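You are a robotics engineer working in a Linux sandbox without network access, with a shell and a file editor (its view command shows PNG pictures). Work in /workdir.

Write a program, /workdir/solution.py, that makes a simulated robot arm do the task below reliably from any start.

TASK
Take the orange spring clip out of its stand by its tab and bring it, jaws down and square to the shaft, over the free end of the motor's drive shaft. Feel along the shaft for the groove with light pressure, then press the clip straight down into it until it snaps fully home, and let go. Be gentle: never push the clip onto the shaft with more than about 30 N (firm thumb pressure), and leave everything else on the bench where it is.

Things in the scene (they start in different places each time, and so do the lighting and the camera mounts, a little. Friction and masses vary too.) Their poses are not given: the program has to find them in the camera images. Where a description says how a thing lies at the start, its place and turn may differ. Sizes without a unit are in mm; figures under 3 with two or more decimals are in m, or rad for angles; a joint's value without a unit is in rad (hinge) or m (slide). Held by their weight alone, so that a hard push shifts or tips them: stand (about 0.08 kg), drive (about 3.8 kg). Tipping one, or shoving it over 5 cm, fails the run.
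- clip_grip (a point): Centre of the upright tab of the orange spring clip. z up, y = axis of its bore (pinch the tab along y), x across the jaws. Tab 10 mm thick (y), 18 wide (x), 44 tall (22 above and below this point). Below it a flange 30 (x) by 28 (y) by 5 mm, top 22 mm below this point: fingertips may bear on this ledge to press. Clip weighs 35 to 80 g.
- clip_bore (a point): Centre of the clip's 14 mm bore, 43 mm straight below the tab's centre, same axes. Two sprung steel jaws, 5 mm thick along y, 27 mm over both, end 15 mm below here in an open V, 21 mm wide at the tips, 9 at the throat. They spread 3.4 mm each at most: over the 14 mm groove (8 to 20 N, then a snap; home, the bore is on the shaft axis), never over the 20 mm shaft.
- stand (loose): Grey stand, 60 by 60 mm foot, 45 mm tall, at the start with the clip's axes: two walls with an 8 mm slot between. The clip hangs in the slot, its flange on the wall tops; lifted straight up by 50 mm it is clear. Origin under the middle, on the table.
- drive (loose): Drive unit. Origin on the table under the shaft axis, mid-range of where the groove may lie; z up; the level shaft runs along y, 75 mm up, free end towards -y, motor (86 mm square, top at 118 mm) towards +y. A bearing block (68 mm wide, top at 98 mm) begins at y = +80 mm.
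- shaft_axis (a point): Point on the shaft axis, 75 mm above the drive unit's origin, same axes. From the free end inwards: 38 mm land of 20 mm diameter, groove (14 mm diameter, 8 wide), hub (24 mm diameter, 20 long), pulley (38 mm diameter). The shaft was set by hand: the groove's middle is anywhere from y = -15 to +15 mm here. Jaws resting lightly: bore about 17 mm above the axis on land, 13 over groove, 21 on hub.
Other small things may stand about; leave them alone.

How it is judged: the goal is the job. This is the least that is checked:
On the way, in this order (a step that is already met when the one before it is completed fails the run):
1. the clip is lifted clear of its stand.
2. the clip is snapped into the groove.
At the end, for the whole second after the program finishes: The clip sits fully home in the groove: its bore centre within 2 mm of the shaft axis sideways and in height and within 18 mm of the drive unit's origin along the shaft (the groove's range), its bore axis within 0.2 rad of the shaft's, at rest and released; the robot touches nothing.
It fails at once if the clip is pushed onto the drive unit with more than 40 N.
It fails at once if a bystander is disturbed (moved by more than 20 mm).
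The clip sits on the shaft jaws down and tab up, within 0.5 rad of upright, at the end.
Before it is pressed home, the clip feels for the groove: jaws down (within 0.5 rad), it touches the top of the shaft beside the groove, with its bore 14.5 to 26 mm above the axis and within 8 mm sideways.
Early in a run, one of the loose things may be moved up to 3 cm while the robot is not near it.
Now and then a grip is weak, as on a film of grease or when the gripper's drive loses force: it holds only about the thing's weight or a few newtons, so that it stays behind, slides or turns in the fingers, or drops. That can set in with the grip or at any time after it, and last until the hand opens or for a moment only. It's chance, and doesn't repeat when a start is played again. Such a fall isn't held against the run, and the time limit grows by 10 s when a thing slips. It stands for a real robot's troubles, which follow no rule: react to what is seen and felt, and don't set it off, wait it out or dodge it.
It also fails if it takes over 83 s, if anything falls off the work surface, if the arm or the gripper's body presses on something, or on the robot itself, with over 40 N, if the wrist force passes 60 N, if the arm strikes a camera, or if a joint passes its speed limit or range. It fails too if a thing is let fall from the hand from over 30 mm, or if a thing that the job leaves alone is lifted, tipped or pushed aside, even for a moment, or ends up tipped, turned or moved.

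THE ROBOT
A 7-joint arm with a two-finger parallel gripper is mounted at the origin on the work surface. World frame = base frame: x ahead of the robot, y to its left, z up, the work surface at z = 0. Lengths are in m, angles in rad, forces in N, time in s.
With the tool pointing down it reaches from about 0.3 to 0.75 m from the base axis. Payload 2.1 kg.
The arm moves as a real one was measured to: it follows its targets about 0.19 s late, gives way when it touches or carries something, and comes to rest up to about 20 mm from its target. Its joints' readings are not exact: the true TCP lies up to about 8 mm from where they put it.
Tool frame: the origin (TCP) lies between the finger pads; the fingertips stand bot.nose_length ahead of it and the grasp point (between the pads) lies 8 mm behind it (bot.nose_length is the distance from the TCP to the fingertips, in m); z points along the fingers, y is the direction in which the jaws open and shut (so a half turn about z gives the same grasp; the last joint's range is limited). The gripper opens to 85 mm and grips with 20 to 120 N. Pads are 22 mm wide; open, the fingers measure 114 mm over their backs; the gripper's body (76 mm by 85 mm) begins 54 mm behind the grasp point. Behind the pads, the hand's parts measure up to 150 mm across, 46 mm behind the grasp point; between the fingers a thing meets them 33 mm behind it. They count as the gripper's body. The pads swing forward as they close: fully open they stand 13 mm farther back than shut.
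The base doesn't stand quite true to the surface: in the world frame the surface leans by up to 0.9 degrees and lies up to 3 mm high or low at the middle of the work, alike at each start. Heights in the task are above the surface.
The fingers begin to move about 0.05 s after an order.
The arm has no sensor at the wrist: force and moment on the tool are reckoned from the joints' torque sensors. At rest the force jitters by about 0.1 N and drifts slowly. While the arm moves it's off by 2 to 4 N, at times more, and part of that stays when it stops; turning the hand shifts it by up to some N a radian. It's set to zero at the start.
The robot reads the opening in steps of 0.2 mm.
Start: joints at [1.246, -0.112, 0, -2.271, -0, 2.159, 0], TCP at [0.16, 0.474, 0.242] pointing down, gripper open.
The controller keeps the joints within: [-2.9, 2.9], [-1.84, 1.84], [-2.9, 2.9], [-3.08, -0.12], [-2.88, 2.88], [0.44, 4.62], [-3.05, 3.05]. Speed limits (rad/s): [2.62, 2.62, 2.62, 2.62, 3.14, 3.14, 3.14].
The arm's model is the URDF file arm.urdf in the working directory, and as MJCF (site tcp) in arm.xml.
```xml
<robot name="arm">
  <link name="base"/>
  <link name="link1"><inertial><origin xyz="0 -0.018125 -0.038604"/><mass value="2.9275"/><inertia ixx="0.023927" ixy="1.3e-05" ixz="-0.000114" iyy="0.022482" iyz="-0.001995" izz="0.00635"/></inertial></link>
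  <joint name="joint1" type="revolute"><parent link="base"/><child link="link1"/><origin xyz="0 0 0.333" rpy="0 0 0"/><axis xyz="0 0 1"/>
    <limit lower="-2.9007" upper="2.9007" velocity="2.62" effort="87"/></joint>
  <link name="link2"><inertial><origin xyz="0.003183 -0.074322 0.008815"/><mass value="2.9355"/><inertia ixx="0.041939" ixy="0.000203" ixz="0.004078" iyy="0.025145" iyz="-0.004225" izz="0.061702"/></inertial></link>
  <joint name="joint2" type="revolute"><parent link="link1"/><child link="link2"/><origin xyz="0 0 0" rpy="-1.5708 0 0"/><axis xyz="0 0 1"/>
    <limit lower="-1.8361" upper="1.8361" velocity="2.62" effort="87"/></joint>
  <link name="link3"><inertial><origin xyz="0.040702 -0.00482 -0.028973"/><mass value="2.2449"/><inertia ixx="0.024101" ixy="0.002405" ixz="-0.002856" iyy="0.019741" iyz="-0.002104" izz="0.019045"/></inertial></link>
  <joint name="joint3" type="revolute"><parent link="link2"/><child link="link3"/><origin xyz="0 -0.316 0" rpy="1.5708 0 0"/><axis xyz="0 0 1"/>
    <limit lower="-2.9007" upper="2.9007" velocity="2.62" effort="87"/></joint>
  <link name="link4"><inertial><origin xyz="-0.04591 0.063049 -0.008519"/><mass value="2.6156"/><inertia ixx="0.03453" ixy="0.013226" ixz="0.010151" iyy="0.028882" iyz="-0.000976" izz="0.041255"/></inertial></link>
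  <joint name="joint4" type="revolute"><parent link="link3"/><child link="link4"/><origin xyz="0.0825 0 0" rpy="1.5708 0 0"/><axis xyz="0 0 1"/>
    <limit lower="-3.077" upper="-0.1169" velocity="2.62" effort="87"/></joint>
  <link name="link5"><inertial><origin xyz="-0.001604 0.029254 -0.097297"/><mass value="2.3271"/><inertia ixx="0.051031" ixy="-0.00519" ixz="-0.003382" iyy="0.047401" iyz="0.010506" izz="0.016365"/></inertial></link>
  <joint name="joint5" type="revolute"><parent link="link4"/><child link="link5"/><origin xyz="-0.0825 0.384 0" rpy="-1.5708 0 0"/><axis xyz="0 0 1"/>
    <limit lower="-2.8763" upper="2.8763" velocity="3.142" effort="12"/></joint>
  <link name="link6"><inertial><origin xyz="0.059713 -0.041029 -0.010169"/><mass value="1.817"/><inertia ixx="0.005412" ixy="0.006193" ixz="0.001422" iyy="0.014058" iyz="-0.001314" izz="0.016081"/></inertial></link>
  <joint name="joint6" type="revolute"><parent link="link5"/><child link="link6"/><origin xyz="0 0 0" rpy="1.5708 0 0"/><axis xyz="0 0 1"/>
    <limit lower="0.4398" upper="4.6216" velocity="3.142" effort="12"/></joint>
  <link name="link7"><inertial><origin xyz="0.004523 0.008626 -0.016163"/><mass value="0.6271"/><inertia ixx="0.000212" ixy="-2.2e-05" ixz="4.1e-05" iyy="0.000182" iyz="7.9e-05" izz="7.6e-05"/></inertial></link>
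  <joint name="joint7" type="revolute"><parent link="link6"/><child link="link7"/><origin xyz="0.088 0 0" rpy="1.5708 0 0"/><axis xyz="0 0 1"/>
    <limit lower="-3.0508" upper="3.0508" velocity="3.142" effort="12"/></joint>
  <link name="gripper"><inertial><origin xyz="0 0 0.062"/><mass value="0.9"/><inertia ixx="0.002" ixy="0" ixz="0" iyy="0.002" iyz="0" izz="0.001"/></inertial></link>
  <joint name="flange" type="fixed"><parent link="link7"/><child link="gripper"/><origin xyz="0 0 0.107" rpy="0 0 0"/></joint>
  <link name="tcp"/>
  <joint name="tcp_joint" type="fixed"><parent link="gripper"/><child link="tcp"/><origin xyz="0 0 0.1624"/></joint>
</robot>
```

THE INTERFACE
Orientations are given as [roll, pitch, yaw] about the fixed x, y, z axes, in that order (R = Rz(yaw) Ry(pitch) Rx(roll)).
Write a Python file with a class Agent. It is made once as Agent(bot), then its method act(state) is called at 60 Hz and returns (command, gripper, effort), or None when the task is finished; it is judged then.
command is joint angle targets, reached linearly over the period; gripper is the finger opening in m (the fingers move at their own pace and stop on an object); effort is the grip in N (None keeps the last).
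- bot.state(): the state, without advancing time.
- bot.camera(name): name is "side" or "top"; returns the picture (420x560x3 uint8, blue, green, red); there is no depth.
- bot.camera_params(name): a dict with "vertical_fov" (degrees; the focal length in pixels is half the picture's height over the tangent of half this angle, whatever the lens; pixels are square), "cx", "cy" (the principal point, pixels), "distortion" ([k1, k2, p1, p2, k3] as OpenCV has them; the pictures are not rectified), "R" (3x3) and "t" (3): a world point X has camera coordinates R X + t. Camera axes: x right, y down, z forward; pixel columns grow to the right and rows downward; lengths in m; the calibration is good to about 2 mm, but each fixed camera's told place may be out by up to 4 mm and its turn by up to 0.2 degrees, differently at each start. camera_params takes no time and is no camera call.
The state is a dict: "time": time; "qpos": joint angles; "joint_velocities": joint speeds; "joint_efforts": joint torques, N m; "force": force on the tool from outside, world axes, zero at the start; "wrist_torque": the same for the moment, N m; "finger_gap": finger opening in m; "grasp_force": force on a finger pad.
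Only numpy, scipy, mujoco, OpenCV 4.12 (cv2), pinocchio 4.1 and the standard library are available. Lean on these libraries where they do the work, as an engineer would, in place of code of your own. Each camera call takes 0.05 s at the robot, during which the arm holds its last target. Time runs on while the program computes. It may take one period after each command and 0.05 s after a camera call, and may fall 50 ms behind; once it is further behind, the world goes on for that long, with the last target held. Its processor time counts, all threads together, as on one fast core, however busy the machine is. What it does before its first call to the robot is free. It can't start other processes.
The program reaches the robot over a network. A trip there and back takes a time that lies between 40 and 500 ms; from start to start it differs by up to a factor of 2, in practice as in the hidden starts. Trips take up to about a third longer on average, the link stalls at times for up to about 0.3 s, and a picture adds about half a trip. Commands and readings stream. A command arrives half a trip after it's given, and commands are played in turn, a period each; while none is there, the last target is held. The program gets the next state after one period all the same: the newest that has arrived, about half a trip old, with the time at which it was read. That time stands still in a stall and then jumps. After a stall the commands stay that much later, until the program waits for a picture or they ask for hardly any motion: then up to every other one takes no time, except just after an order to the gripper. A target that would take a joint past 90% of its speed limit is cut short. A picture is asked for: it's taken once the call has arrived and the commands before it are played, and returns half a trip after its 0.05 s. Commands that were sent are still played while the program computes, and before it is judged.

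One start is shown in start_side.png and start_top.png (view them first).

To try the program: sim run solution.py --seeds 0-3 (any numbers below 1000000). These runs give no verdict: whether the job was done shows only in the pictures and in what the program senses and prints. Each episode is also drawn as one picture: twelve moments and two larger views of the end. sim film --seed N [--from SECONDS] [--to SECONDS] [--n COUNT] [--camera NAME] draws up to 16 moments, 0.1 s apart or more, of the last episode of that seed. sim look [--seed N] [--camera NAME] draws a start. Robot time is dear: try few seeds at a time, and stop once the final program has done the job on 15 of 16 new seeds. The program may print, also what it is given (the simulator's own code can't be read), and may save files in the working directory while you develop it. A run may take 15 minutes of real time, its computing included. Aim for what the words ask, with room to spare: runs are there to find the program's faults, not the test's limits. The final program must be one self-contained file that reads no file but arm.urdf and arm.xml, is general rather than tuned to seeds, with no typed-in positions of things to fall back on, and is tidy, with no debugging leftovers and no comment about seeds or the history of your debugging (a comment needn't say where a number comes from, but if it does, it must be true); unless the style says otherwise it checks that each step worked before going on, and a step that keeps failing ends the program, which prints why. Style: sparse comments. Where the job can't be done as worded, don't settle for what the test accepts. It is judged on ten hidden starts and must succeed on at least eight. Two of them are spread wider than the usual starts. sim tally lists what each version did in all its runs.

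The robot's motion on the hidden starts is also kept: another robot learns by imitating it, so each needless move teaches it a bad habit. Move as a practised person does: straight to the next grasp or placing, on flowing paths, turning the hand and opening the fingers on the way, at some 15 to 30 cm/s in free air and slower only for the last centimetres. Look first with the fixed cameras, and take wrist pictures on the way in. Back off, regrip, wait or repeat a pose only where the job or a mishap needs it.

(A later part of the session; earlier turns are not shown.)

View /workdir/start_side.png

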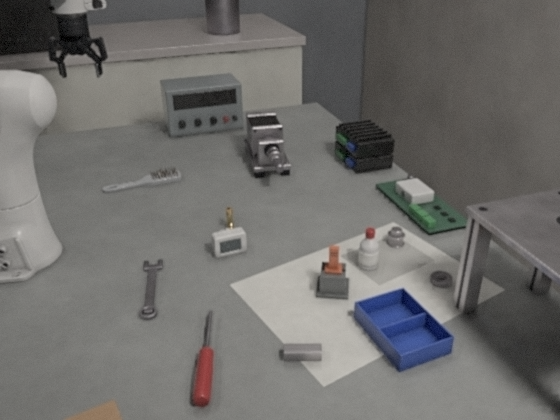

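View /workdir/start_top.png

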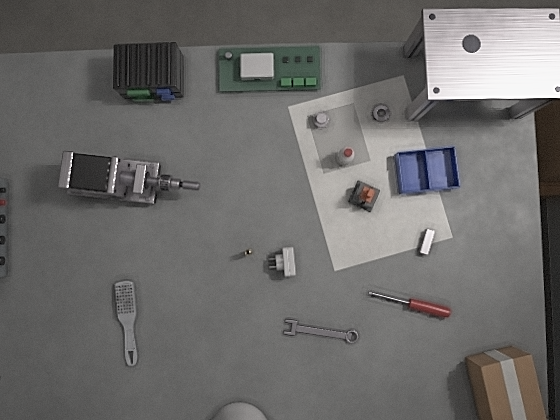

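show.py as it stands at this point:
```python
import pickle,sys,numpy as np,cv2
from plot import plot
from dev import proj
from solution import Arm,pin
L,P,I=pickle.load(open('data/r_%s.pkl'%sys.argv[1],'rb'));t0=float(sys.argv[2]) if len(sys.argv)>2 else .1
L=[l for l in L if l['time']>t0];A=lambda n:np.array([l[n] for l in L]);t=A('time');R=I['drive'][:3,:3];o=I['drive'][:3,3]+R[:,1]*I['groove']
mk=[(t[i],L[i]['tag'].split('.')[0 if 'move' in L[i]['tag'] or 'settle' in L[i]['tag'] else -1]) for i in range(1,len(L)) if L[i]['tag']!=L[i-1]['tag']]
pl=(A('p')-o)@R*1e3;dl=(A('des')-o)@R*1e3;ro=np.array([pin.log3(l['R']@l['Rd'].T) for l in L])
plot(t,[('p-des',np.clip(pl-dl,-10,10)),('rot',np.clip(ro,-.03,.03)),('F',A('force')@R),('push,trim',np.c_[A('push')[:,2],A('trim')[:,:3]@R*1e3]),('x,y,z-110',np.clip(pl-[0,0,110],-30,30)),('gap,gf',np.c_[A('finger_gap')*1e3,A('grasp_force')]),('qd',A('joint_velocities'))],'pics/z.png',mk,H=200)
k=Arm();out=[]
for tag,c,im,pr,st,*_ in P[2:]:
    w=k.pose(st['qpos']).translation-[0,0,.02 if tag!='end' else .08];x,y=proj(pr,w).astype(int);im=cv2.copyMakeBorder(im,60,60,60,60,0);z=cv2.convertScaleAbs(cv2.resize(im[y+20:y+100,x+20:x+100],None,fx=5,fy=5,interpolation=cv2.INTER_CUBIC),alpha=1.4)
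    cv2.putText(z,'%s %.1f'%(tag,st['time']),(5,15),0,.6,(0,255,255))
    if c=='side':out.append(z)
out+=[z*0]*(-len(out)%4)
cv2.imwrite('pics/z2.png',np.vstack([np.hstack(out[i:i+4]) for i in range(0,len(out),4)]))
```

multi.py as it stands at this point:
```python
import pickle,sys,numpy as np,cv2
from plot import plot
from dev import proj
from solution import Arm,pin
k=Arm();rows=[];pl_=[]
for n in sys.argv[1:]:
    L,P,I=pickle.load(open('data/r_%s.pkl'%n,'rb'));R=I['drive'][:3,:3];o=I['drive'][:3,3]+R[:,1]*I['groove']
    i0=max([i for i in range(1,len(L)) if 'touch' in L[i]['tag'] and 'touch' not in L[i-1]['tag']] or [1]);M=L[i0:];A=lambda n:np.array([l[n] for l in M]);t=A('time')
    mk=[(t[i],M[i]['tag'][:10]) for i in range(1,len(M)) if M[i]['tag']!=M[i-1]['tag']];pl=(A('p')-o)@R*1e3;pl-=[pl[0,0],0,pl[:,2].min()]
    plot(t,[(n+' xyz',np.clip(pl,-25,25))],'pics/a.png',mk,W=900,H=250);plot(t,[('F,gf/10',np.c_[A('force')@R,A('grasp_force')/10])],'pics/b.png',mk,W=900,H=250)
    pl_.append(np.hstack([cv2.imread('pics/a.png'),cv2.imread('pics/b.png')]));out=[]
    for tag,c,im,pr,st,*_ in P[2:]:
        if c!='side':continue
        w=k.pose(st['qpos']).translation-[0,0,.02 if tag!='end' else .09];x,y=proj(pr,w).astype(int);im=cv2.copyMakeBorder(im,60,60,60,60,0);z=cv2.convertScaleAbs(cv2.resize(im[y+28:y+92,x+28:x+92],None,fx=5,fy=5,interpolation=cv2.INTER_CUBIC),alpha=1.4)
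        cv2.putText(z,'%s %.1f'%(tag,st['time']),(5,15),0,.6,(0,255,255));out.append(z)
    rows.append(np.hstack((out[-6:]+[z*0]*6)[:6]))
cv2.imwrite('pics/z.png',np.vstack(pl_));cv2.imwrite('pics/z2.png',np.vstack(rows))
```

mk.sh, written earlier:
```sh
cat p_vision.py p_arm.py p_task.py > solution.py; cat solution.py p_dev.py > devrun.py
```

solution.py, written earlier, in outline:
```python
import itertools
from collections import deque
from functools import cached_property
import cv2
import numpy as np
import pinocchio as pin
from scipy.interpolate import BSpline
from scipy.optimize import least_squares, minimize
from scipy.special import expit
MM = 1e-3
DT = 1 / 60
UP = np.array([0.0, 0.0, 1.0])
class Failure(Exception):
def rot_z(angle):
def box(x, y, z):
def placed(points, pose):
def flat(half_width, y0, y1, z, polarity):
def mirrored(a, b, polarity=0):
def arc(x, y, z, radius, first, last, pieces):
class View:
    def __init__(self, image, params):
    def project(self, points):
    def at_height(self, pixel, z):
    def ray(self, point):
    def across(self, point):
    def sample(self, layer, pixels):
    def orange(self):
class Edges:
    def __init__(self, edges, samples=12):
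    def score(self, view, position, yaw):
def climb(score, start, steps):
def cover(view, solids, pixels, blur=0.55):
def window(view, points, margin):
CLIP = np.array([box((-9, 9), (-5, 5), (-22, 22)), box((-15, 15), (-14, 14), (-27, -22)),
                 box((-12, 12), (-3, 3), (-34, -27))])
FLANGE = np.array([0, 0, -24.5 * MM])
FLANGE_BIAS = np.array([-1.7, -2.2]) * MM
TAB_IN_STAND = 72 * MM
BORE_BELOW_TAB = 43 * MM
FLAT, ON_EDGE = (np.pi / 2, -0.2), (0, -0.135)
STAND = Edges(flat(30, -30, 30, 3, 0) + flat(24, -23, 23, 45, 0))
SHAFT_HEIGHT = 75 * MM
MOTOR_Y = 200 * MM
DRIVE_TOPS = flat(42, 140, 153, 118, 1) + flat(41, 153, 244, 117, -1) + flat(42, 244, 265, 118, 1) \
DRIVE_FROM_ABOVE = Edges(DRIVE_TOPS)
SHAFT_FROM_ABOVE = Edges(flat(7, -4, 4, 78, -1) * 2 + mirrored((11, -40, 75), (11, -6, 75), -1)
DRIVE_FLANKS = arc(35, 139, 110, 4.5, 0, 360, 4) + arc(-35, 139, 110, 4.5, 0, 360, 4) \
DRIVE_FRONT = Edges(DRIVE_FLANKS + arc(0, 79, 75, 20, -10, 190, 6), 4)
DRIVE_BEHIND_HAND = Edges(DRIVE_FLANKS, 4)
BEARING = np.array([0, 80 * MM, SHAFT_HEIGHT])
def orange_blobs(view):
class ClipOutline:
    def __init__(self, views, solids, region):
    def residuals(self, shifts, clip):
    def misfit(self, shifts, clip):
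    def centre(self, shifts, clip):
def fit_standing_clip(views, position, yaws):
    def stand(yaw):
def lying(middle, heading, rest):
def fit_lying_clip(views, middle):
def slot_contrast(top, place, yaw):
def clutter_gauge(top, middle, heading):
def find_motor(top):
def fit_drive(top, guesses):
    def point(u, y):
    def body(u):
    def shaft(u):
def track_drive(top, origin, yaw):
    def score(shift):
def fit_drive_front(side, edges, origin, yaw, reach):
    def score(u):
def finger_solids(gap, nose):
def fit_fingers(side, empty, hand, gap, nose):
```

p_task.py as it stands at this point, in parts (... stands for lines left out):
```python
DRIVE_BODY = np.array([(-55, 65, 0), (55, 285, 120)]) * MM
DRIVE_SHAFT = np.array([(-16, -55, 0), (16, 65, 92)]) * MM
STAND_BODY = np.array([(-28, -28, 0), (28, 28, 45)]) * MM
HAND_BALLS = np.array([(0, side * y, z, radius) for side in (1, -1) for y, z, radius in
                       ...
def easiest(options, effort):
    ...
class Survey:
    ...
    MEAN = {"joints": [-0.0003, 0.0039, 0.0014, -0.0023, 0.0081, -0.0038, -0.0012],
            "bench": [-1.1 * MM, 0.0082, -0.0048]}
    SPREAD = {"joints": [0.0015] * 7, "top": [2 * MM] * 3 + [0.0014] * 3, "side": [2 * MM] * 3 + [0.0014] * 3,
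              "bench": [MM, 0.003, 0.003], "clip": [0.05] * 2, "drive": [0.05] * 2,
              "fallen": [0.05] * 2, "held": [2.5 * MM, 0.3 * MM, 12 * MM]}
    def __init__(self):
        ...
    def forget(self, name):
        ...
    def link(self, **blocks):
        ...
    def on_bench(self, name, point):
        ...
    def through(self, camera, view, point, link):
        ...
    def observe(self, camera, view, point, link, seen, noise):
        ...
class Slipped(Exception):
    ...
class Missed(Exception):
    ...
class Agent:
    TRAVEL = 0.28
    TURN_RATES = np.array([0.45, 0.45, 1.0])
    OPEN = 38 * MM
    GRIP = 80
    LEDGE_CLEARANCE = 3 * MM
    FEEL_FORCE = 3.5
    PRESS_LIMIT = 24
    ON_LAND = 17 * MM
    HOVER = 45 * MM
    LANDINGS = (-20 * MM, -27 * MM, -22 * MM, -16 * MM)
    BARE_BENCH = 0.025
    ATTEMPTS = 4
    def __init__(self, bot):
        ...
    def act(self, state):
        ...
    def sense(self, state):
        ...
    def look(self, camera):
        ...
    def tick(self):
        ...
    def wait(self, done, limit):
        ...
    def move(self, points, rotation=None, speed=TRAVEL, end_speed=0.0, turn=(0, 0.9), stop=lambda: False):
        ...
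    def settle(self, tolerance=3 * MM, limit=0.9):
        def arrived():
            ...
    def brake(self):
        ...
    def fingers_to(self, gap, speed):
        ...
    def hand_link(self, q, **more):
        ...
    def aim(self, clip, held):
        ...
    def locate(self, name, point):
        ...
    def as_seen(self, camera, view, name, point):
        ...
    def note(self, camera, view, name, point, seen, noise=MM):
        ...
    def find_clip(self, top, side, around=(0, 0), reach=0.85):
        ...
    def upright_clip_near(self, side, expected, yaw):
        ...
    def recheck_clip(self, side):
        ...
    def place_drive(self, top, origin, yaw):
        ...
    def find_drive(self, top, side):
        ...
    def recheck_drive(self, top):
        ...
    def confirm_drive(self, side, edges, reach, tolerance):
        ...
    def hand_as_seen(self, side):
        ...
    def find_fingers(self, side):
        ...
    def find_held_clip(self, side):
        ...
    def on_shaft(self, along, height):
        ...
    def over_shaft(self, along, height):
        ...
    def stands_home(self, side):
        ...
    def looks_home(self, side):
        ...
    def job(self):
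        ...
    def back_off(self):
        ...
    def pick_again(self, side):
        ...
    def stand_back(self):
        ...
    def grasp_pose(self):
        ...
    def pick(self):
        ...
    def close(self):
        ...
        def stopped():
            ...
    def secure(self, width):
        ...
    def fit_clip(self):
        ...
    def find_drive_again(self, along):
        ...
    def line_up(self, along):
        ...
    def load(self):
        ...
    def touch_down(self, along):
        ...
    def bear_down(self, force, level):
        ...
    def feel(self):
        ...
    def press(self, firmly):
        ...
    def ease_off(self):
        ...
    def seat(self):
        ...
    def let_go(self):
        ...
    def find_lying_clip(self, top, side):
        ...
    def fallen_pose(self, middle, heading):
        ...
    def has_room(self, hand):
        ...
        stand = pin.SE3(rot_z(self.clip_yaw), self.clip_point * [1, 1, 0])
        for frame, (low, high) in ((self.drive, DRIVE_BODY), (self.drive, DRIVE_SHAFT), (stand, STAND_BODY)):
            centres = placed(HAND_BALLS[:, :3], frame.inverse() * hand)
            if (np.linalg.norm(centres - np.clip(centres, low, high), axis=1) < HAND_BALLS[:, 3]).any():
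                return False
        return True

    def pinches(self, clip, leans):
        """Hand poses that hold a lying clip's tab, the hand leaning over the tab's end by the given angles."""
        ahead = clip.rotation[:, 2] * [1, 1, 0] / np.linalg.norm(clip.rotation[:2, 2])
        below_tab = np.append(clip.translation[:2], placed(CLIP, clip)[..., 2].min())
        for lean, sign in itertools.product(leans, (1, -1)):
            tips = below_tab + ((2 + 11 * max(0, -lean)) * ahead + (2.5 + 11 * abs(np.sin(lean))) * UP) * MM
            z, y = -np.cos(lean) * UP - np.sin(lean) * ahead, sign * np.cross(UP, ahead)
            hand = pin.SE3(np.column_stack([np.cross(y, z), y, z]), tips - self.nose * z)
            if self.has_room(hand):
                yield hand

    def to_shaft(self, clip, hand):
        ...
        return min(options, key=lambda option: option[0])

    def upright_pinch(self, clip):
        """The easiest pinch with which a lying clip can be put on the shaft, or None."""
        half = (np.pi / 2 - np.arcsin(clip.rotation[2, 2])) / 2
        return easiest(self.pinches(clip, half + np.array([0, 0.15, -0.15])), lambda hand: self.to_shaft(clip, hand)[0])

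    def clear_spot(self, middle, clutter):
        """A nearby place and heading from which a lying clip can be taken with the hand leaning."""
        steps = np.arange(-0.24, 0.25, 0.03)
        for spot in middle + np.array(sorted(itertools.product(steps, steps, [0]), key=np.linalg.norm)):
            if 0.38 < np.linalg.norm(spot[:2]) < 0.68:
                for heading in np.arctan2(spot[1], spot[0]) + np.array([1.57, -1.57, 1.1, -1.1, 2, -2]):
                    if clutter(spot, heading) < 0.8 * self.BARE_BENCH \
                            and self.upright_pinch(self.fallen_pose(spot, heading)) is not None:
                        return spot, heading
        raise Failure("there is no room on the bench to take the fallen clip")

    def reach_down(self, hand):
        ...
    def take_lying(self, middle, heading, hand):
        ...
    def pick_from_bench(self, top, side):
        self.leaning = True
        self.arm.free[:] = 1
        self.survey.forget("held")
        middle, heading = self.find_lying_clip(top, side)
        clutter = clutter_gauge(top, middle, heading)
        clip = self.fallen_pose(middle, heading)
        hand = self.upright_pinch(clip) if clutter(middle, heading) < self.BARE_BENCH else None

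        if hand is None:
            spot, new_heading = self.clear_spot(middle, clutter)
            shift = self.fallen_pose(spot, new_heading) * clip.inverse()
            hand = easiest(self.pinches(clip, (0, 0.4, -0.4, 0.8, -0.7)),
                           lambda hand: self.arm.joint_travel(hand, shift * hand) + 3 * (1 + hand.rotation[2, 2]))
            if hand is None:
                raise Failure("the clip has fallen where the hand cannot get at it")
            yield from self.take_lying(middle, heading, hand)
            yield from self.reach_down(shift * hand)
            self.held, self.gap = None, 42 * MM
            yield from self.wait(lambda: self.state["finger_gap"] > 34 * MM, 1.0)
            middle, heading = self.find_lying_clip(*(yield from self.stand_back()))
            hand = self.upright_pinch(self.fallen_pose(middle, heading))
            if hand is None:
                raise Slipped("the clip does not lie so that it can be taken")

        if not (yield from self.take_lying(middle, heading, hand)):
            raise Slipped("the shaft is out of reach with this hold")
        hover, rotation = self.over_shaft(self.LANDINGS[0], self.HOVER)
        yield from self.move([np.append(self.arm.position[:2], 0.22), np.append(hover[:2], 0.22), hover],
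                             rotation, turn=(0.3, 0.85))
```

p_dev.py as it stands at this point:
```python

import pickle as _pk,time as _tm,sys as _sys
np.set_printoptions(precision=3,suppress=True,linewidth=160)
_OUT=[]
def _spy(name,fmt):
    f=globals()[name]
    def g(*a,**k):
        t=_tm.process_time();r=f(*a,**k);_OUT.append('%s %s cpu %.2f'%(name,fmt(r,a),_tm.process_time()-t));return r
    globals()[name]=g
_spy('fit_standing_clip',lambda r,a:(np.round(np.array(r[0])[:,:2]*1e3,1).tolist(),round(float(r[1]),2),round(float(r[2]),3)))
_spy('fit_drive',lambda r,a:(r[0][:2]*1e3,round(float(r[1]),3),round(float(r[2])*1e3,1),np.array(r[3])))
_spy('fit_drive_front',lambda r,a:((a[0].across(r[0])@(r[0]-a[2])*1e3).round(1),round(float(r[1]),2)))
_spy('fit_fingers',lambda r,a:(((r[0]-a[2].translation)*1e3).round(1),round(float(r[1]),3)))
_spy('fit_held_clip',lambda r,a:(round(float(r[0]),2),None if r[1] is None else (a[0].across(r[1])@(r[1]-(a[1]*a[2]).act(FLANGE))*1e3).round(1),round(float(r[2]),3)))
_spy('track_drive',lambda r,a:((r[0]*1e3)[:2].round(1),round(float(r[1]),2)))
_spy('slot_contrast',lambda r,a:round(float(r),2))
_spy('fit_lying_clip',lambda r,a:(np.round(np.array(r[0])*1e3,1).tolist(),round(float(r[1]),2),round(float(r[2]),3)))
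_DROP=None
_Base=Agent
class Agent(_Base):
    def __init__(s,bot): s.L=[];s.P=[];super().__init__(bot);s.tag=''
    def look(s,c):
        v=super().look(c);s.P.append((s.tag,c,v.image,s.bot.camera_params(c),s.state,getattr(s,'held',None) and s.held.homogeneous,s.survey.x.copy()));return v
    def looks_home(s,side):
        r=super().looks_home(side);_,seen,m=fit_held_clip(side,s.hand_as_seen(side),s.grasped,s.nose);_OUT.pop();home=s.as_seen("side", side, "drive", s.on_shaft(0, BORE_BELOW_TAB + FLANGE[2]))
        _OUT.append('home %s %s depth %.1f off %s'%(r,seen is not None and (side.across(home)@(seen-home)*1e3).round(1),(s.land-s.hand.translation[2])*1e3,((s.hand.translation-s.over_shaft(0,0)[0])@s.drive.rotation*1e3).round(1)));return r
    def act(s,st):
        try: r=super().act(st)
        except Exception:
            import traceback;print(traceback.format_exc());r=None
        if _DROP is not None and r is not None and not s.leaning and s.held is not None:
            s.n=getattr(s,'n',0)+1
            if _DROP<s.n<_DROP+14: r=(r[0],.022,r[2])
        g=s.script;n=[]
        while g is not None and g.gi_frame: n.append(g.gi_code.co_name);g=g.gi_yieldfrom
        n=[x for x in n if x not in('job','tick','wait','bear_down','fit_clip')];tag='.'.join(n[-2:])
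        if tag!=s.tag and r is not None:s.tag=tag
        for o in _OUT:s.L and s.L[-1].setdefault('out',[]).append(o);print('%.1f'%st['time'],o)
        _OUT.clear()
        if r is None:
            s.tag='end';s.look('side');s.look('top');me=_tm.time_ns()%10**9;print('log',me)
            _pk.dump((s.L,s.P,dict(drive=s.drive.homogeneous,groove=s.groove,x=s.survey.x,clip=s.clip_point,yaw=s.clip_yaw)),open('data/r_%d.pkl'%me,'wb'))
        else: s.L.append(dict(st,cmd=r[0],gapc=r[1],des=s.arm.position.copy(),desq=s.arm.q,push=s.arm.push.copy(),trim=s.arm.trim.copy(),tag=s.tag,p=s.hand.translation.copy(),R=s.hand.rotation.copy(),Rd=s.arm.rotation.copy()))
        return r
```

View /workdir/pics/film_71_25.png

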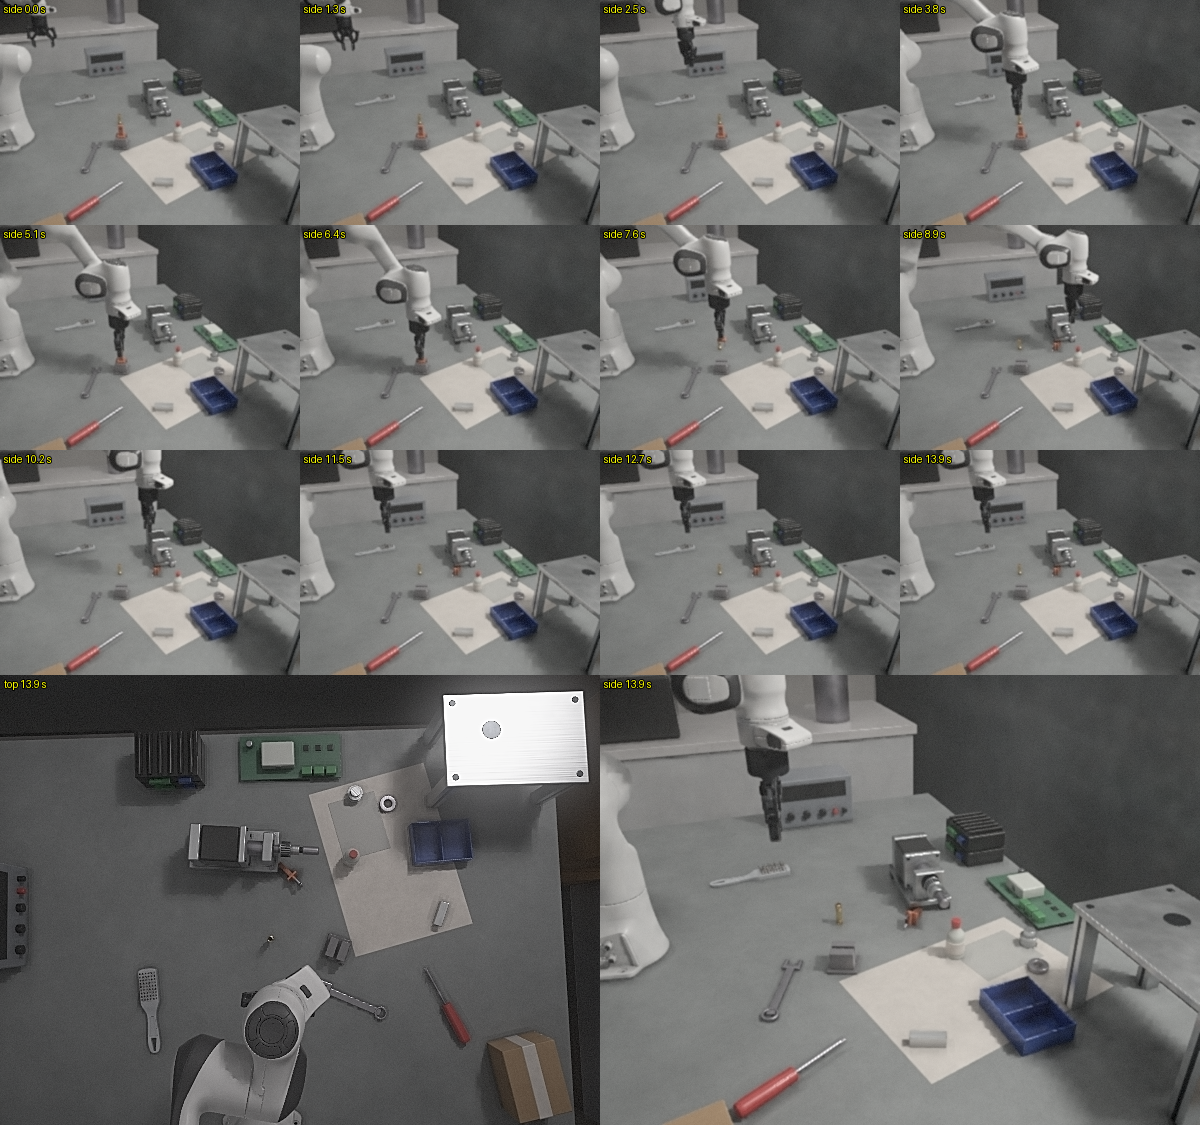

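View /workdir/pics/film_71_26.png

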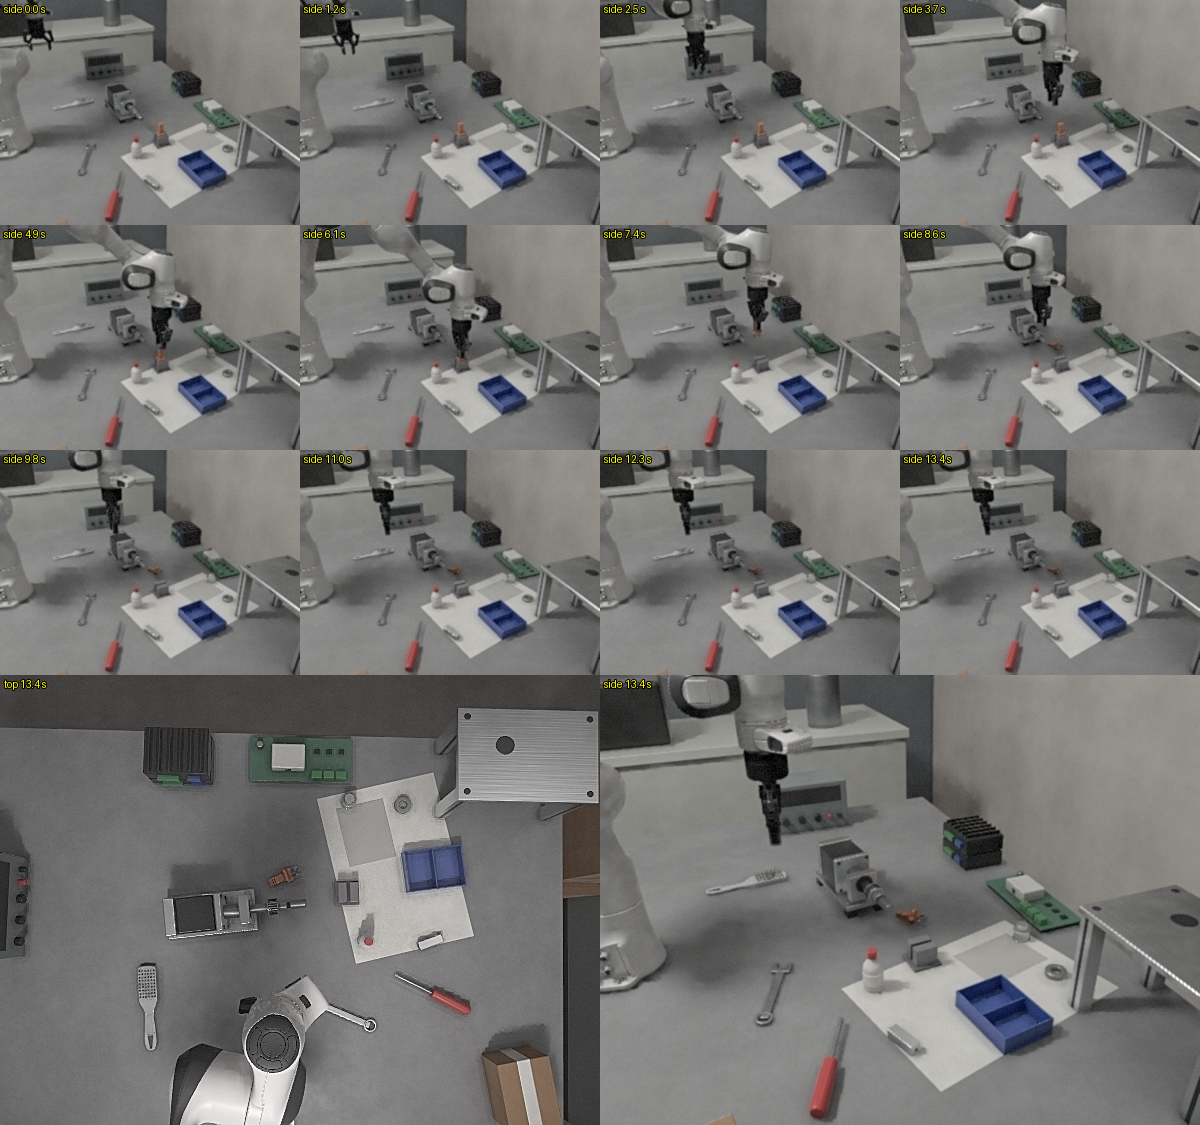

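```bash
cd /workdir && python - <<'E'
s=open('p_task.py').read()
def rep(a,b):
    global s
    assert s.count(a)==1,(s.count(a),a)
    s=s.replace(a,b)
rep('''    def pinches(self, clip, leans):
        """Hand poses that hold a lying clip's tab, the hand leaning over the tab's end by the given angles."""
        ahead = clip.rotation[:, 2] * [1, 1, 0] / np.linalg.norm(clip.rotation[:2, 2])
''','''    def pinches(self, clip, leans, skew=0.0):
        """Hand poses that hold a lying clip's tab, the hand leaning over the tab's end by the given angles."""
        ahead = rot_z(skew + np.arctan2(clip.rotation[1, 2], clip.rotation[0, 2]))[:, 0]
''')
rep('''            hand = easiest(self.pinches(clip, (0, 0.4, -0.4, 0.8, -0.7)),
                           lambda hand: self.arm.joint_travel(hand, shift * hand) + 3 * (1 + hand.rotation[2, 2]))
            if hand is None:
                raise Failure("the clip has fallen where the hand cannot get at it")
''','''            hand = self.any_pinch(clip, shift)
''')
rep('''    def clear_spot(''','''    def any_pinch(self, clip, shift):
        """A pinch that can shift a lying clip; taken askew, the clip turns as the fingers close."""
        for skew in (0, 0.3, -0.3, 0.55, -0.55):
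            hand = easiest(self.pinches(clip, (0, 0.4, -0.4, 0.8, -0.7), skew),
                           lambda hand: self.arm.joint_travel(hand, shift * hand) + 3 * (1 + hand.rotation[2, 2]))
            if hand is not None:
                return hand
        raise Failure("the clip has fallen where the hand cannot get at it")

    def clear_spot(''')
open('p_task.py','w').write(s)
E
sh mk.sh; cat > t10.py <<'E'
import pickle,glob,time
from solution import *
np.set_printoptions(precision=3,suppress=True,linewidth=170)
class B: nose_length=.011
for i in (689240808,789764699):
    L,P,m=pickle.load(open('data/r_%d.pkl'%i,'rb'))
    a=Agent(B());a.arm.start(np.array(P[-1][4]['qpos']));a.arm.free[:]=1
    a.drive=pin.SE3(m['drive']);a.groove=m['groove'];a.clip_point=m['clip'];a.clip_yaw=m['yaw'];a.survey.x=m['x']
    top,side=View(P[-1][2],P[-1][3]),View(P[-2][2],P[-2][3])
    mid,h=a.find_lying_clip(top,side);clip=a.fallen_pose(mid,h);cl=clutter_gauge(top,mid,h)
    spot,nh=a.clear_spot(mid,cl);shift=a.fallen_pose(spot,nh)*clip.inverse();print(a.drive.actInv(mid),h,spot,nh)
    for sk in (0,.3,-.3,.55,-.55):
        print(sk,[(l,[round(a.arm.joint_travel(x,shift*x),1) for x in a.pinches(clip,[l],sk)]) for l in (0,.4,-.4,.8,-.7,1.0)])
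rng=np.random.default_rng(0);n=np.zeros(3)
for k in range(400):
    mid=a.drive.act(np.array([rng.uniform(-.12,.12),rng.uniform(-.12,.06),.012]));clip=a.fallen_pose(mid,rng.uniform(0,6.28));a.clip_point=np.zeros(3)
    n+=[1,bool(list(a.pinches(clip,(0,.4,-.4,.8,-.7)))),any(list(a.pinches(clip,(0,.4,-.4,.8,-.7),s)) for s in (0,.3,-.3,.55,-.55))]
print(n)
E
python t10.py
```

```text
[-0.042  0.048  0.012] 4.130000000000001 [0.413 0.076 0.012] 1.7532265476342943
0 [(0, []), (0.4, []), (-0.4, []), (0.8, []), (-0.7, []), (1.0, [])]
0.3 [(0, []), (0.4, []), (-0.4, []), (0.8, []), (-0.7, []), (1.0, [])]
-0.3 [(0, []), (0.4, []), (-0.4, []), (0.8, [np.float64(9.5), np.float64(7.3)]), (-0.7, []), (1.0, [inf, inf])]
0.55 [(0, []), (0.4, []), (-0.4, []), (0.8, []), (-0.7, []), (1.0, [])]
-0.55 [(0, []), (0.4, []), (-0.4, []), (0.8, [inf, np.float64(8.2)]), (-0.7, []), (1.0, [inf, inf])]
[ 0.075 -0.002  0.011] 1.97 [ 0.615 -0.051  0.011] 1.016670673160832
0 [(0, []), (0.4, []), (-0.4, []), (0.8, []), (-0.7, []), (1.0, [])]
0.3 [(0, []), (0.4, []), (-0.4, [np.float64(2.7), np.float64(4.2)]), (0.8, []), (-0.7, [np.float64(3.4), np.float64(4.7)]), (1.0, [])]
-0.3 [(0, []), (0.4, []), (-0.4, []), (0.8, []), (-0.7, []), (1.0, [])]
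0.55 [(0, [np.float64(2.6), np.float64(4.1)]), (0.4, []), (-0.4, [np.float64(2.7), np.float64(4.3)]), (0.8, []), (-0.7, [np.float64(3.5), np.float64(4.9)]), (1.0, [])]
-0.55 [(0, []), (0.4, []), (-0.4, []), (0.8, []), (-0.7, []), (1.0, [])]
[400. 270. 317.]
```

```bash
cd /workdir && sed 's/^_DROP=None/_DROP=70/' devrun.py > droprun.py && sim run droprun.py --seeds 25-26
```

```text
seed 25: ran (15.12 s, 2.77 s of it while the program computed)
  peaks (forces smoothed over 0.04 s; joint_speed as a share of its limit): {'wrist_N': 3.61, 'joint_speed': 0.37}
  printed:
    0.0 fit_standing_clip ([[398.2, -190.7], [402.4, -185.5]], -0.38, 0.052) cpu 0.17
    0.0 slot_contrast 0.39 cpu 0.00
    0.0 fit_drive (array([ 614.934, -112.008]), -0.069, 14.6, array([2.508, 2.242])) cpu 0.18
    0.0 fit_drive_front (array([ 3.6, -0.5]), 1.84) cpu 0.01
    4.6 fit_standing_clip ([[402.4, -185.6]], -0.42, 0.054) cpu 0.03
    4.6 fit_fingers (array([-2. ,  1.5,  1.7]), 0.071) cpu 0.04
    6.7 track_drive (array([ 630.2, -124.7]), 2.51) cpu 0.07
    6.7 fit_drive (array([ 630.749, -124.705]), -0.066, 14.7, array([2.503, 2.177])) cpu 0.07
    Trying again: the clip slid out of the fingers
    Stopped: the clip has fallen where the hand cannot get at it
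    12.2 track_drive (array([ 630.7, -124.6]), 2.5) cpu 0.11
    12.2 fit_drive (array([ 630.803, -124.668]), -0.066, 14.5, array([2.499, 2.17 ])) cpu 0.12
    12.2 fit_lying_clip ([[582.3, -91.4, 12.0], [589.7, -83.4, 12.0]], 5.5, 0.099) cpu 0.18
    log 324737410
seed 26: ran (50.66 s, 1.9 s of it while the program computed)
  peaks (forces smoothed over 0.04 s; joint_speed as a share of its limit): {'wrist_N': 10.27, 'joint_speed': 0.4}
  printed:
    0.0 fit_standing_clip ([[548.3, -209.8], [550.8, -211.1]], 0.04, 0.068) cpu 0.18
    0.0 slot_contrast 0.47 cpu 0.00
    0.0 fit_drive (array([491.884, -69.417]), 0.123, -10.2, array([2.346, 2.222])) cpu 0.19
    0.0 fit_drive_front (array([ 0.9, -1. ]), 2.3) cpu 0.05
    4.5 fit_standing_clip ([[550.7, -211.5]], 0.06, 0.054) cpu 0.04
    4.5 fit_fingers (array([-2.9,  2.5,  2.1]), 0.149) cpu 0.03
    6.3 track_drive (array([510.3, -58.3]), 2.47) cpu 0.10
    6.3 fit_drive (array([513.747, -57.942]), 0.14, -15.2, array([2.422, 0.948])) cpu 0.14
    Trying again: the clip slid out of the fingers
    10.6 track_drive (array([510.3, -58.4]), 2.36) cpu 0.30
    10.6 fit_drive (array([511.344, -58.235]), 0.128, -9.9, array([2.356, 1.994])) cpu 0.14
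    10.6 fit_lying_clip ([[596.6, -28.3, 12.0], [600.4, -27.1, 12.0]], 1.8, 0.09) cpu 0.38
    23.2 fit_lying_clip ([[624.9, -30.7, 12.0], [630.8, -23.3, 12.0]], 1.1, 0.092) cpu 0.28
    Trying again: no groove was felt
    The clip is home.
    48.6 fit_standing_clip ([[511.5, -74.4]], -0.14, 0.079) cpu 0.04
    log 518877771
seed 25 drawn, picture: /workdir/pics/film_73_25.png
seed 26 drawn, picture: /workdir/pics/film_73_26.png
2 run
```

```bash
cd /workdir && python show.py 518877771 33 | head -120; python multi.py 518877771 561370788
```

View /workdir/pics/film_73_26.png

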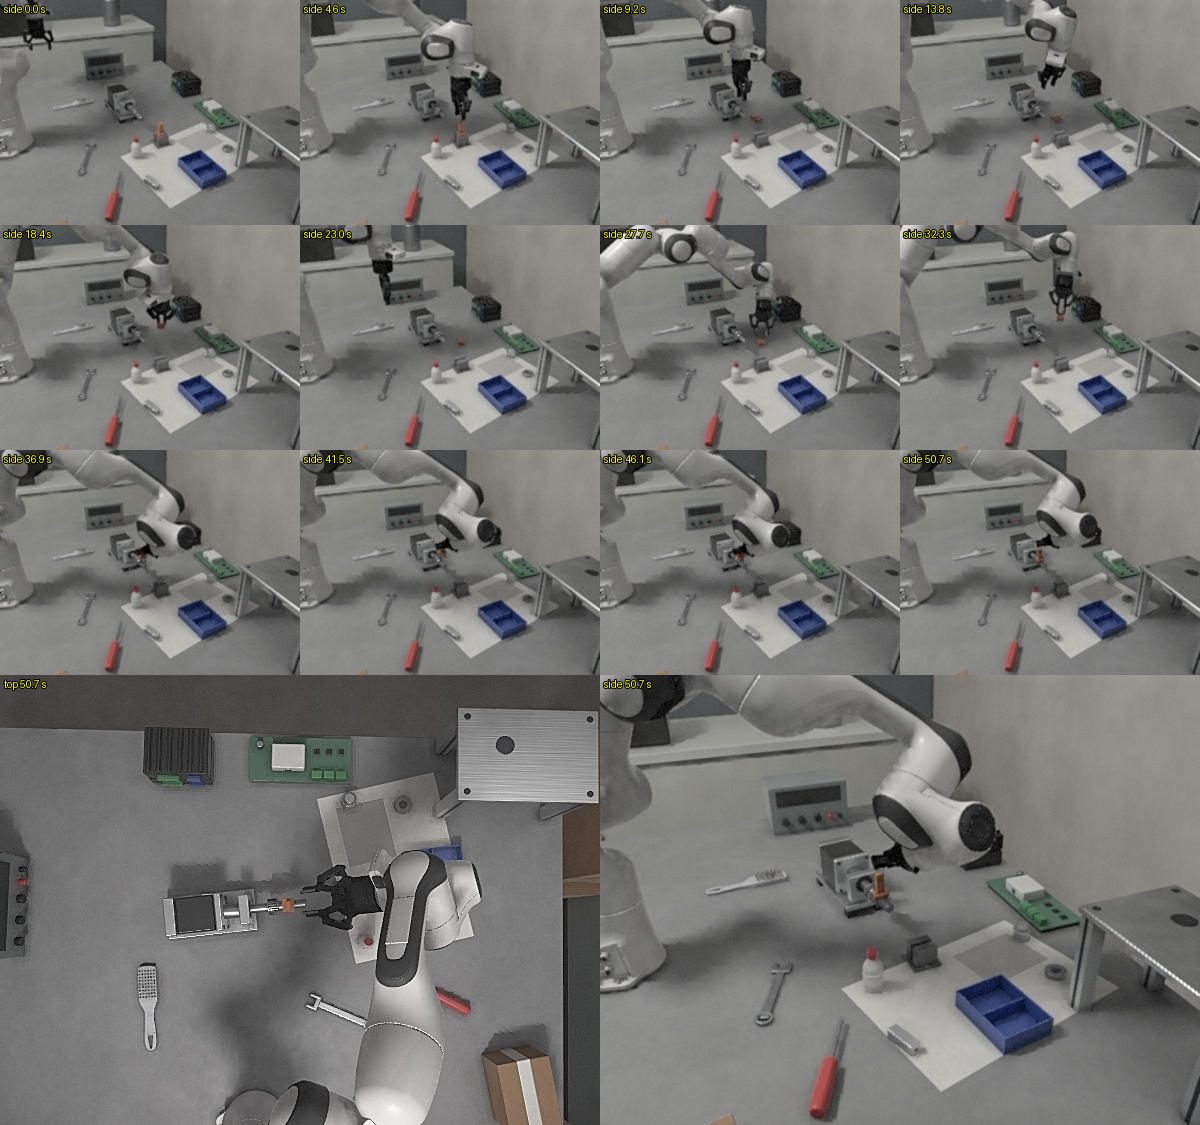

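View /workdir/pics/z.png

```bash
cd /workdir && cat multi.py; python - <<'E'
import pickle,numpy as np
np.set_printoptions(precision=1,suppress=True,linewidth=170)
L,P,m=pickle.load(open('data/r_518877771.pkl','rb'))
D=m['drive'];
for l in L[::10]:
    if l['time']>36 and l['time']<48:print('%.1f'%l['time'],l['tag'],(l['p']-D[:3,3])@D[:3,:3]*1e3,(l['des']-D[:3,3])@D[:3,:3]*1e3,np.array(l['force'])@D[:3,:3])
E
```

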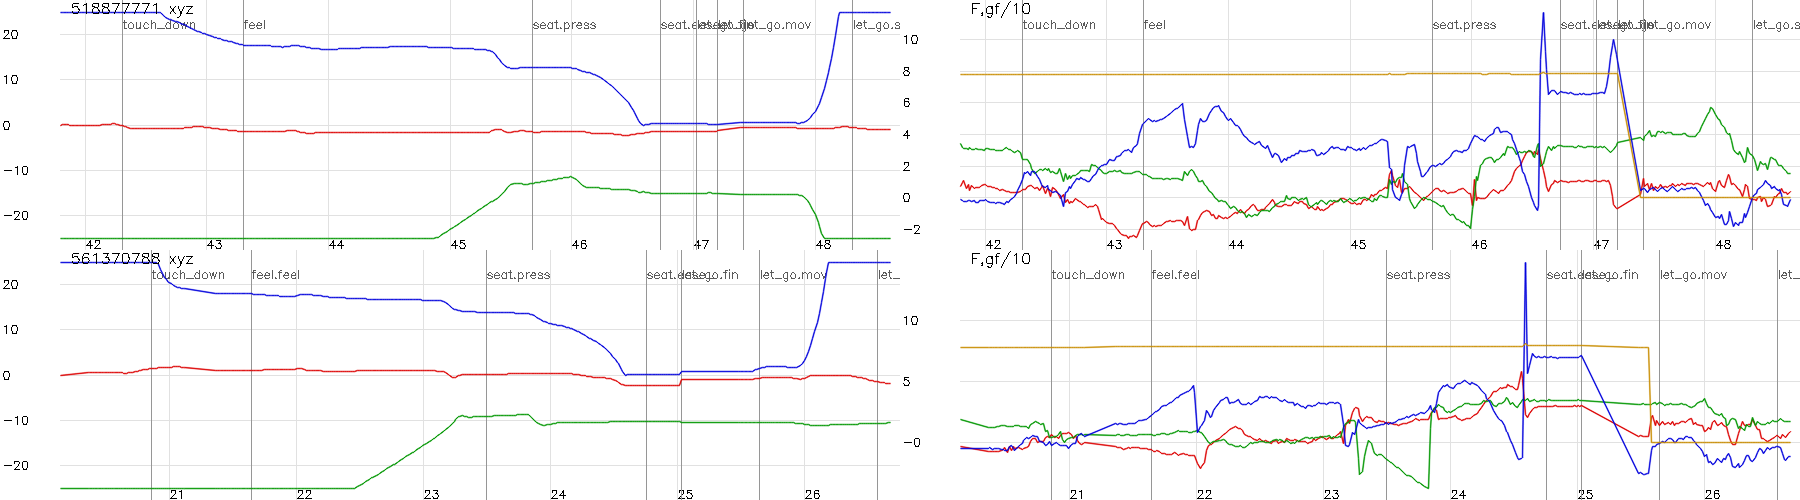

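```text
import pickle,sys,numpy as np,cv2
from plot import plot
from dev import proj
from solution import Arm,pin
k=Arm();rows=[];pl_=[]
for n in sys.argv[1:]:
    L,P,I=pickle.load(open('data/r_%s.pkl'%n,'rb'));R=I['drive'][:3,:3];o=I['drive'][:3,3]+R[:,1]*I['groove']
    i0=max([i for i in range(1,len(L)) if 'touch' in L[i]['tag'] and 'touch' not in L[i-1]['tag']] or [1]);M=L[i0:];A=lambda n:np.array([l[n] for l in M]);t=A('time')
    mk=[(t[i],M[i]['tag'][:10]) for i in range(1,len(M)) if M[i]['tag']!=M[i-1]['tag']];pl=(A('p')-o)@R*1e3;pl-=[pl[0,0],0,pl[:,2].min()]
    plot(t,[(n+' xyz',np.clip(pl,-25,25))],'pics/a.png',mk,W=900,H=250);plot(t,[('F,gf/10',np.c_[A('force')@R,A('grasp_force')/10])],'pics/b.png',mk,W=900,H=250)
    pl_.append(np.hstack([cv2.imread('pics/a.png'),cv2.imread('pics/b.png')]));out=[]
    for tag,c,im,pr,st,*_ in P[2:]:
        if c!='side':continue
        w=k.pose(st['qpos']).translation-[0,0,.02 if tag!='end' else .09];x,y=proj(pr,w).astype(int);im=cv2.copyMakeBorder(im,60,60,60,60,0);z=cv2.convertScaleAbs(cv2.resize(im[y+28:y+92,x+28:x+92],None,fx=5,fy=5,interpolation=cv2.INTER_CUBIC),alpha=1.4)
        cv2.putText(z,'%s %.1f'%(tag,st['time']),(5,15),0,.6,(0,255,255));out.append(z)
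    rows.append(np.hstack((out[-6:]+[z*0]*6)[:6]))
cv2.imwrite('pics/z.png',np.vstack(pl_));cv2.imwrite('pics/z2.png',np.vstack(rows))
36.0 touch_down.move [  2.9 -46.4 168.2] [  2.9 -46.7 166.7] [-0.1  1.7  0.6]
36.2 touch_down.move [  2.9 -46.4 168.2] [  2.9 -46.7 155.8] [0.1 1.7 0.6]
36.4 touch_down [  2.8 -46.5 167.9] [  2.9 -46.7 148.4] [0.1 1.7 1.2]
36.5 touch_down [  3.  -46.9 158.4] [  2.9 -46.7 146.1] [0.  2.  0.6]
36.7 touch_down [  3.  -46.5 147.6] [  2.9 -46.7 143.7] [-1.2  2.2  0.2]
36.9 touch_down [  3.1 -46.5 144.7] [  2.9 -46.7 141.4] [-0.8  2.1  2.5]
37.0 touch_down [  2.6 -46.3 143.5] [  2.9 -46.7 139.1] [-1.4  2.1  3.1]
37.2 touch_down [  1.7 -46.6 141.9] [  2.9 -46.7 136.7] [-1.4  2.2  2.9]
37.4 feel [  1.4 -46.6 141.1] [  2.9 -46.6 136.6] [-1.4  2.3  4.3]
37.5 feel [  1.4 -46.5 140.9] [  2.9 -44.5 140.2] [-1.3  2.1  5.2]
37.7 feel [  1.6 -46.4 140.7] [  2.9 -41.5 140.9] [-1.6  2.1  4.4]
37.9 feel [  1.1 -45.5 140.5] [  2.9 -38.5 141.1] [-0.7  1.2  5.2]
38.0 feel [  1.3 -43.9 140. ] [  2.9 -35.5 141.1] [-1.   0.8  4.9]
38.2 feel [  1.2 -41.8 140.1] [  2.9 -32.5 141.1] [-0.9 -0.   4.4]
38.4 feel [  1.2 -38.8 140.2] [  2.9 -29.5 141.1] [-1.   0.2  4.4]
38.5 feel [  1.2 -35.5 140.3] [  2.9 -26.5 141.1] [-0.8  0.2  3.7]
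38.7 feel [  1.2 -32.4 140.3] [  2.9 -23.5 141.1] [-1.   0.   3.8]
38.9 feel [  1.3 -29.4 140.3] [  2.9 -20.5 141.1] [-0.5  0.4  4. ]
39.0 feel [  2.  -26.4 138.7] [  2.9 -17.5 141.1] [-0.2  2.4  0.2]
39.2 feel [  1.5 -23.  136.2] [  2.9 -14.5 141.1] [-0.1 -0.   2.7]
39.4 feel [  1.4 -22.9 136.3] [  2.9 -11.5 141.1] [-0.3  0.2  2. ]
39.5 feel [  1.4 -22.2 136.3] [  2.9  -8.5 141.1] [-0.1 -0.6  3. ]
39.7 feel [  1.4 -21.4 136.3] [  2.9  -5.5 141.1] [ 0.4 -1.7  3.8]
39.9 feel [  1.4 -20.6 136.2] [  2.9  -2.5 141.1] [ 0.4 -2.5  4.5]
40.0 feel [  1.4 -19.8 135.9] [  2.9   0.5 141.1] [ 0.2 -3.3  4.8]
40.2 ease_off [  1.4 -19.1 135.6] [  1.4   2.5 141.1] [ 0.1 -4.4  5. ]
40.4 ease_off [  1.4 -18.3 135.4] [  1.4 -14.6 136.4] [-0.1 -5.4  5. ]
40.5 move [  1.4 -17.7 135.4] [  1.4 -18.  135.5] [ 0.6 -5.6  4. ]
40.7 move [  1.  -23.8 135.9] [  1.4 -18.3 141.4] [1.  3.7 2.1]
40.9 move [  1.6 -22.1 136.4] [  1.6 -22.1 156.9] [-0.2 -1.   1.1]
41.0 move [  1.6 -23.4 138.3] [  2.  -33.9 168.1] [ 0.6  1.3 -1.3]
41.2 move [  2.1 -24.7 150.2] [  2.6 -49.1 170.1] [ 0.2  2.5 -0.5]
41.4 move [  3.5 -31.6 163.1] [  2.8 -53.6 169.6] [ 1.1  4.8 -0.1]
41.5 line_up.settle [  3.3 -45.3 167.1] [  2.8 -53.6 169.6] [ 1.3  3.8 -0. ]
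41.7 line_up.settle [  2.9 -51.9 167.3] [  2.8 -53.6 169.6] [ 0.8  3.2 -0. ]
41.9 touch_down.move [  3.  -51.6 167.4] [  2.8 -53.6 169.5] [ 0.5  3.2 -0.2]
42.0 touch_down.move [  2.9 -51.9 167.4] [  2.8 -53.6 163.1] [ 0.7  3.1 -0.3]
42.2 touch_down.move [  3.2 -52.5 168. ] [  2.8 -53.7 152. ] [ 0.3  3.  -0.1]
42.4 touch_down [  2.3 -52.7 164.8] [  2.8 -53.7 147.6] [0.8 2.1 1.4]
42.5 touch_down [  2.2 -53.1 153.3] [  2.8 -53.7 145.2] [0.1 1.6 0.5]
42.7 touch_down [  2.2 -52.8 146.7] [  2.8 -53.7 142.9] [-0.3  1.2  0.6]
42.9 touch_down [  2.6 -53.5 144.8] [  2.8 -53.7 140.6] [-0.6  2.1  1.2]
43.0 touch_down [  2.3 -53.4 142.9] [  2.8 -53.7 138.2] [-1.6  1.7  2.4]
43.2 touch_down [  1.8 -53.5 141.7] [  2.8 -53.7 135.9] [-2.5  1.5  2.9]
43.4 feel [  1.6 -53.4 141. ] [  2.8 -53.2 138.2] [-1.8  1.2  4.8]
43.5 feel [  1.6 -53.3 140.8] [  2.8 -50.6 140.5] [-1.5  1.2  5.4]
43.7 feel [  1.8 -53.4 141. ] [  2.8 -47.6 140.9] [-2.   1.7  3.2]
43.9 feel [  1.2 -52.  140.3] [  2.8 -44.6 141. ] [-1.1  0.1  5.7]
44.0 feel [  1.3 -50.3 140.1] [  2.8 -41.6 141. ] [-1.  -0.5  4.7]
44.2 feel [  1.3 -47.8 140.3] [  2.8 -38.6 141.1] [-0.5 -1.1  3.5]
44.4 feel [  1.3 -44.6 140.5] [  2.8 -35.6 141.1] [-0.3 -0.6  2.8]
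44.5 feel [  1.3 -41.4 140.6] [  2.8 -32.6 141.1] [-0.3  0.   2.7]
44.7 feel [  1.3 -38.3 140.7] [  2.8 -29.6 141.1] [-0.7 -0.4  3. ]
44.9 feel [  1.3 -35.5 140.6] [  2.8 -26.6 141.1] [-0.3 -0.2  3.1]
45.0 feel [  1.3 -32.6 140.4] [  2.8 -23.6 141.1] [-0.3 -0.2  3. ]
45.2 feel [  1.3 -29.6 140.2] [  2.8 -20.6 141.1] [ 0.2 -0.1  3.4]
45.4 feel [  2.  -26.7 138.9] [  2.8 -17.6 141.1] [0.8 1.  0. ]
45.5 feel [  1.5 -23.  135.9] [  2.8 -14.6 141.1] [ 0.3 -0.5  2.8]
45.7 seat.press [  1.4 -23.  136. ] [  2.8 -17.  139.1] [ 0.6 -0.3  2. ]
45.9 seat.press [  1.5 -22.2 136. ] [  2.8 -22.7 136.6] [ 0.4 -1.4  3. ]
46.0 seat.press [  1.5 -22.2 135.8] [  2.8 -23.8 136.1] [-0.2  1.3  3.9]
46.2 seat.press [  1.1 -24.1 134.3] [  2.8 -24.  136. ] [0.4 2.4 4.4]
46.4 seat.press [  0.9 -24.4 131.1] [  2.8 -24.1 136. ] [1.8 2.7 3.1]
46.5 seat.press [  1.1 -24.9 124.8] [  2.8 -24.1 136. ] [ 2.7  3.3 -0.8]
46.7 seat.press [  1.5 -25.2 123.6] [  2.8 -24.1 136. ] [1.  3.3 6.5]
46.9 seat.ease_off [  1.5 -25.2 123.6] [  1.4 -24.8 129.3] [1.1 3.3 6.5]
47.0 let_go.fingers_to [  1.5 -25.2 123.6] [  1.5 -25.2 123.6] [1.1 3.2 6.6]
47.2 let_go [  1.7 -25.3 123.5] [  1.5 -25.2 123.6] [-0.7  3.5  8.7]
47.2 let_go [  1.7 -25.3 123.5] [  1.5 -25.2 123.6] [-0.7  3.5  8.7]
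47.5 let_go.move [  2.4 -25.6 124. ] [  1.5 -25.9 124. ] [0.7 4.2 0.5]
47.7 let_go.move [  2.4 -25.6 124. ] [  1.5 -36.  131.8] [0.8 4.  0.5]
47.9 let_go.move [  2.3 -25.7 123.8] [  1.5 -51.1 156.5] [0.8 4.2 0.3]
```

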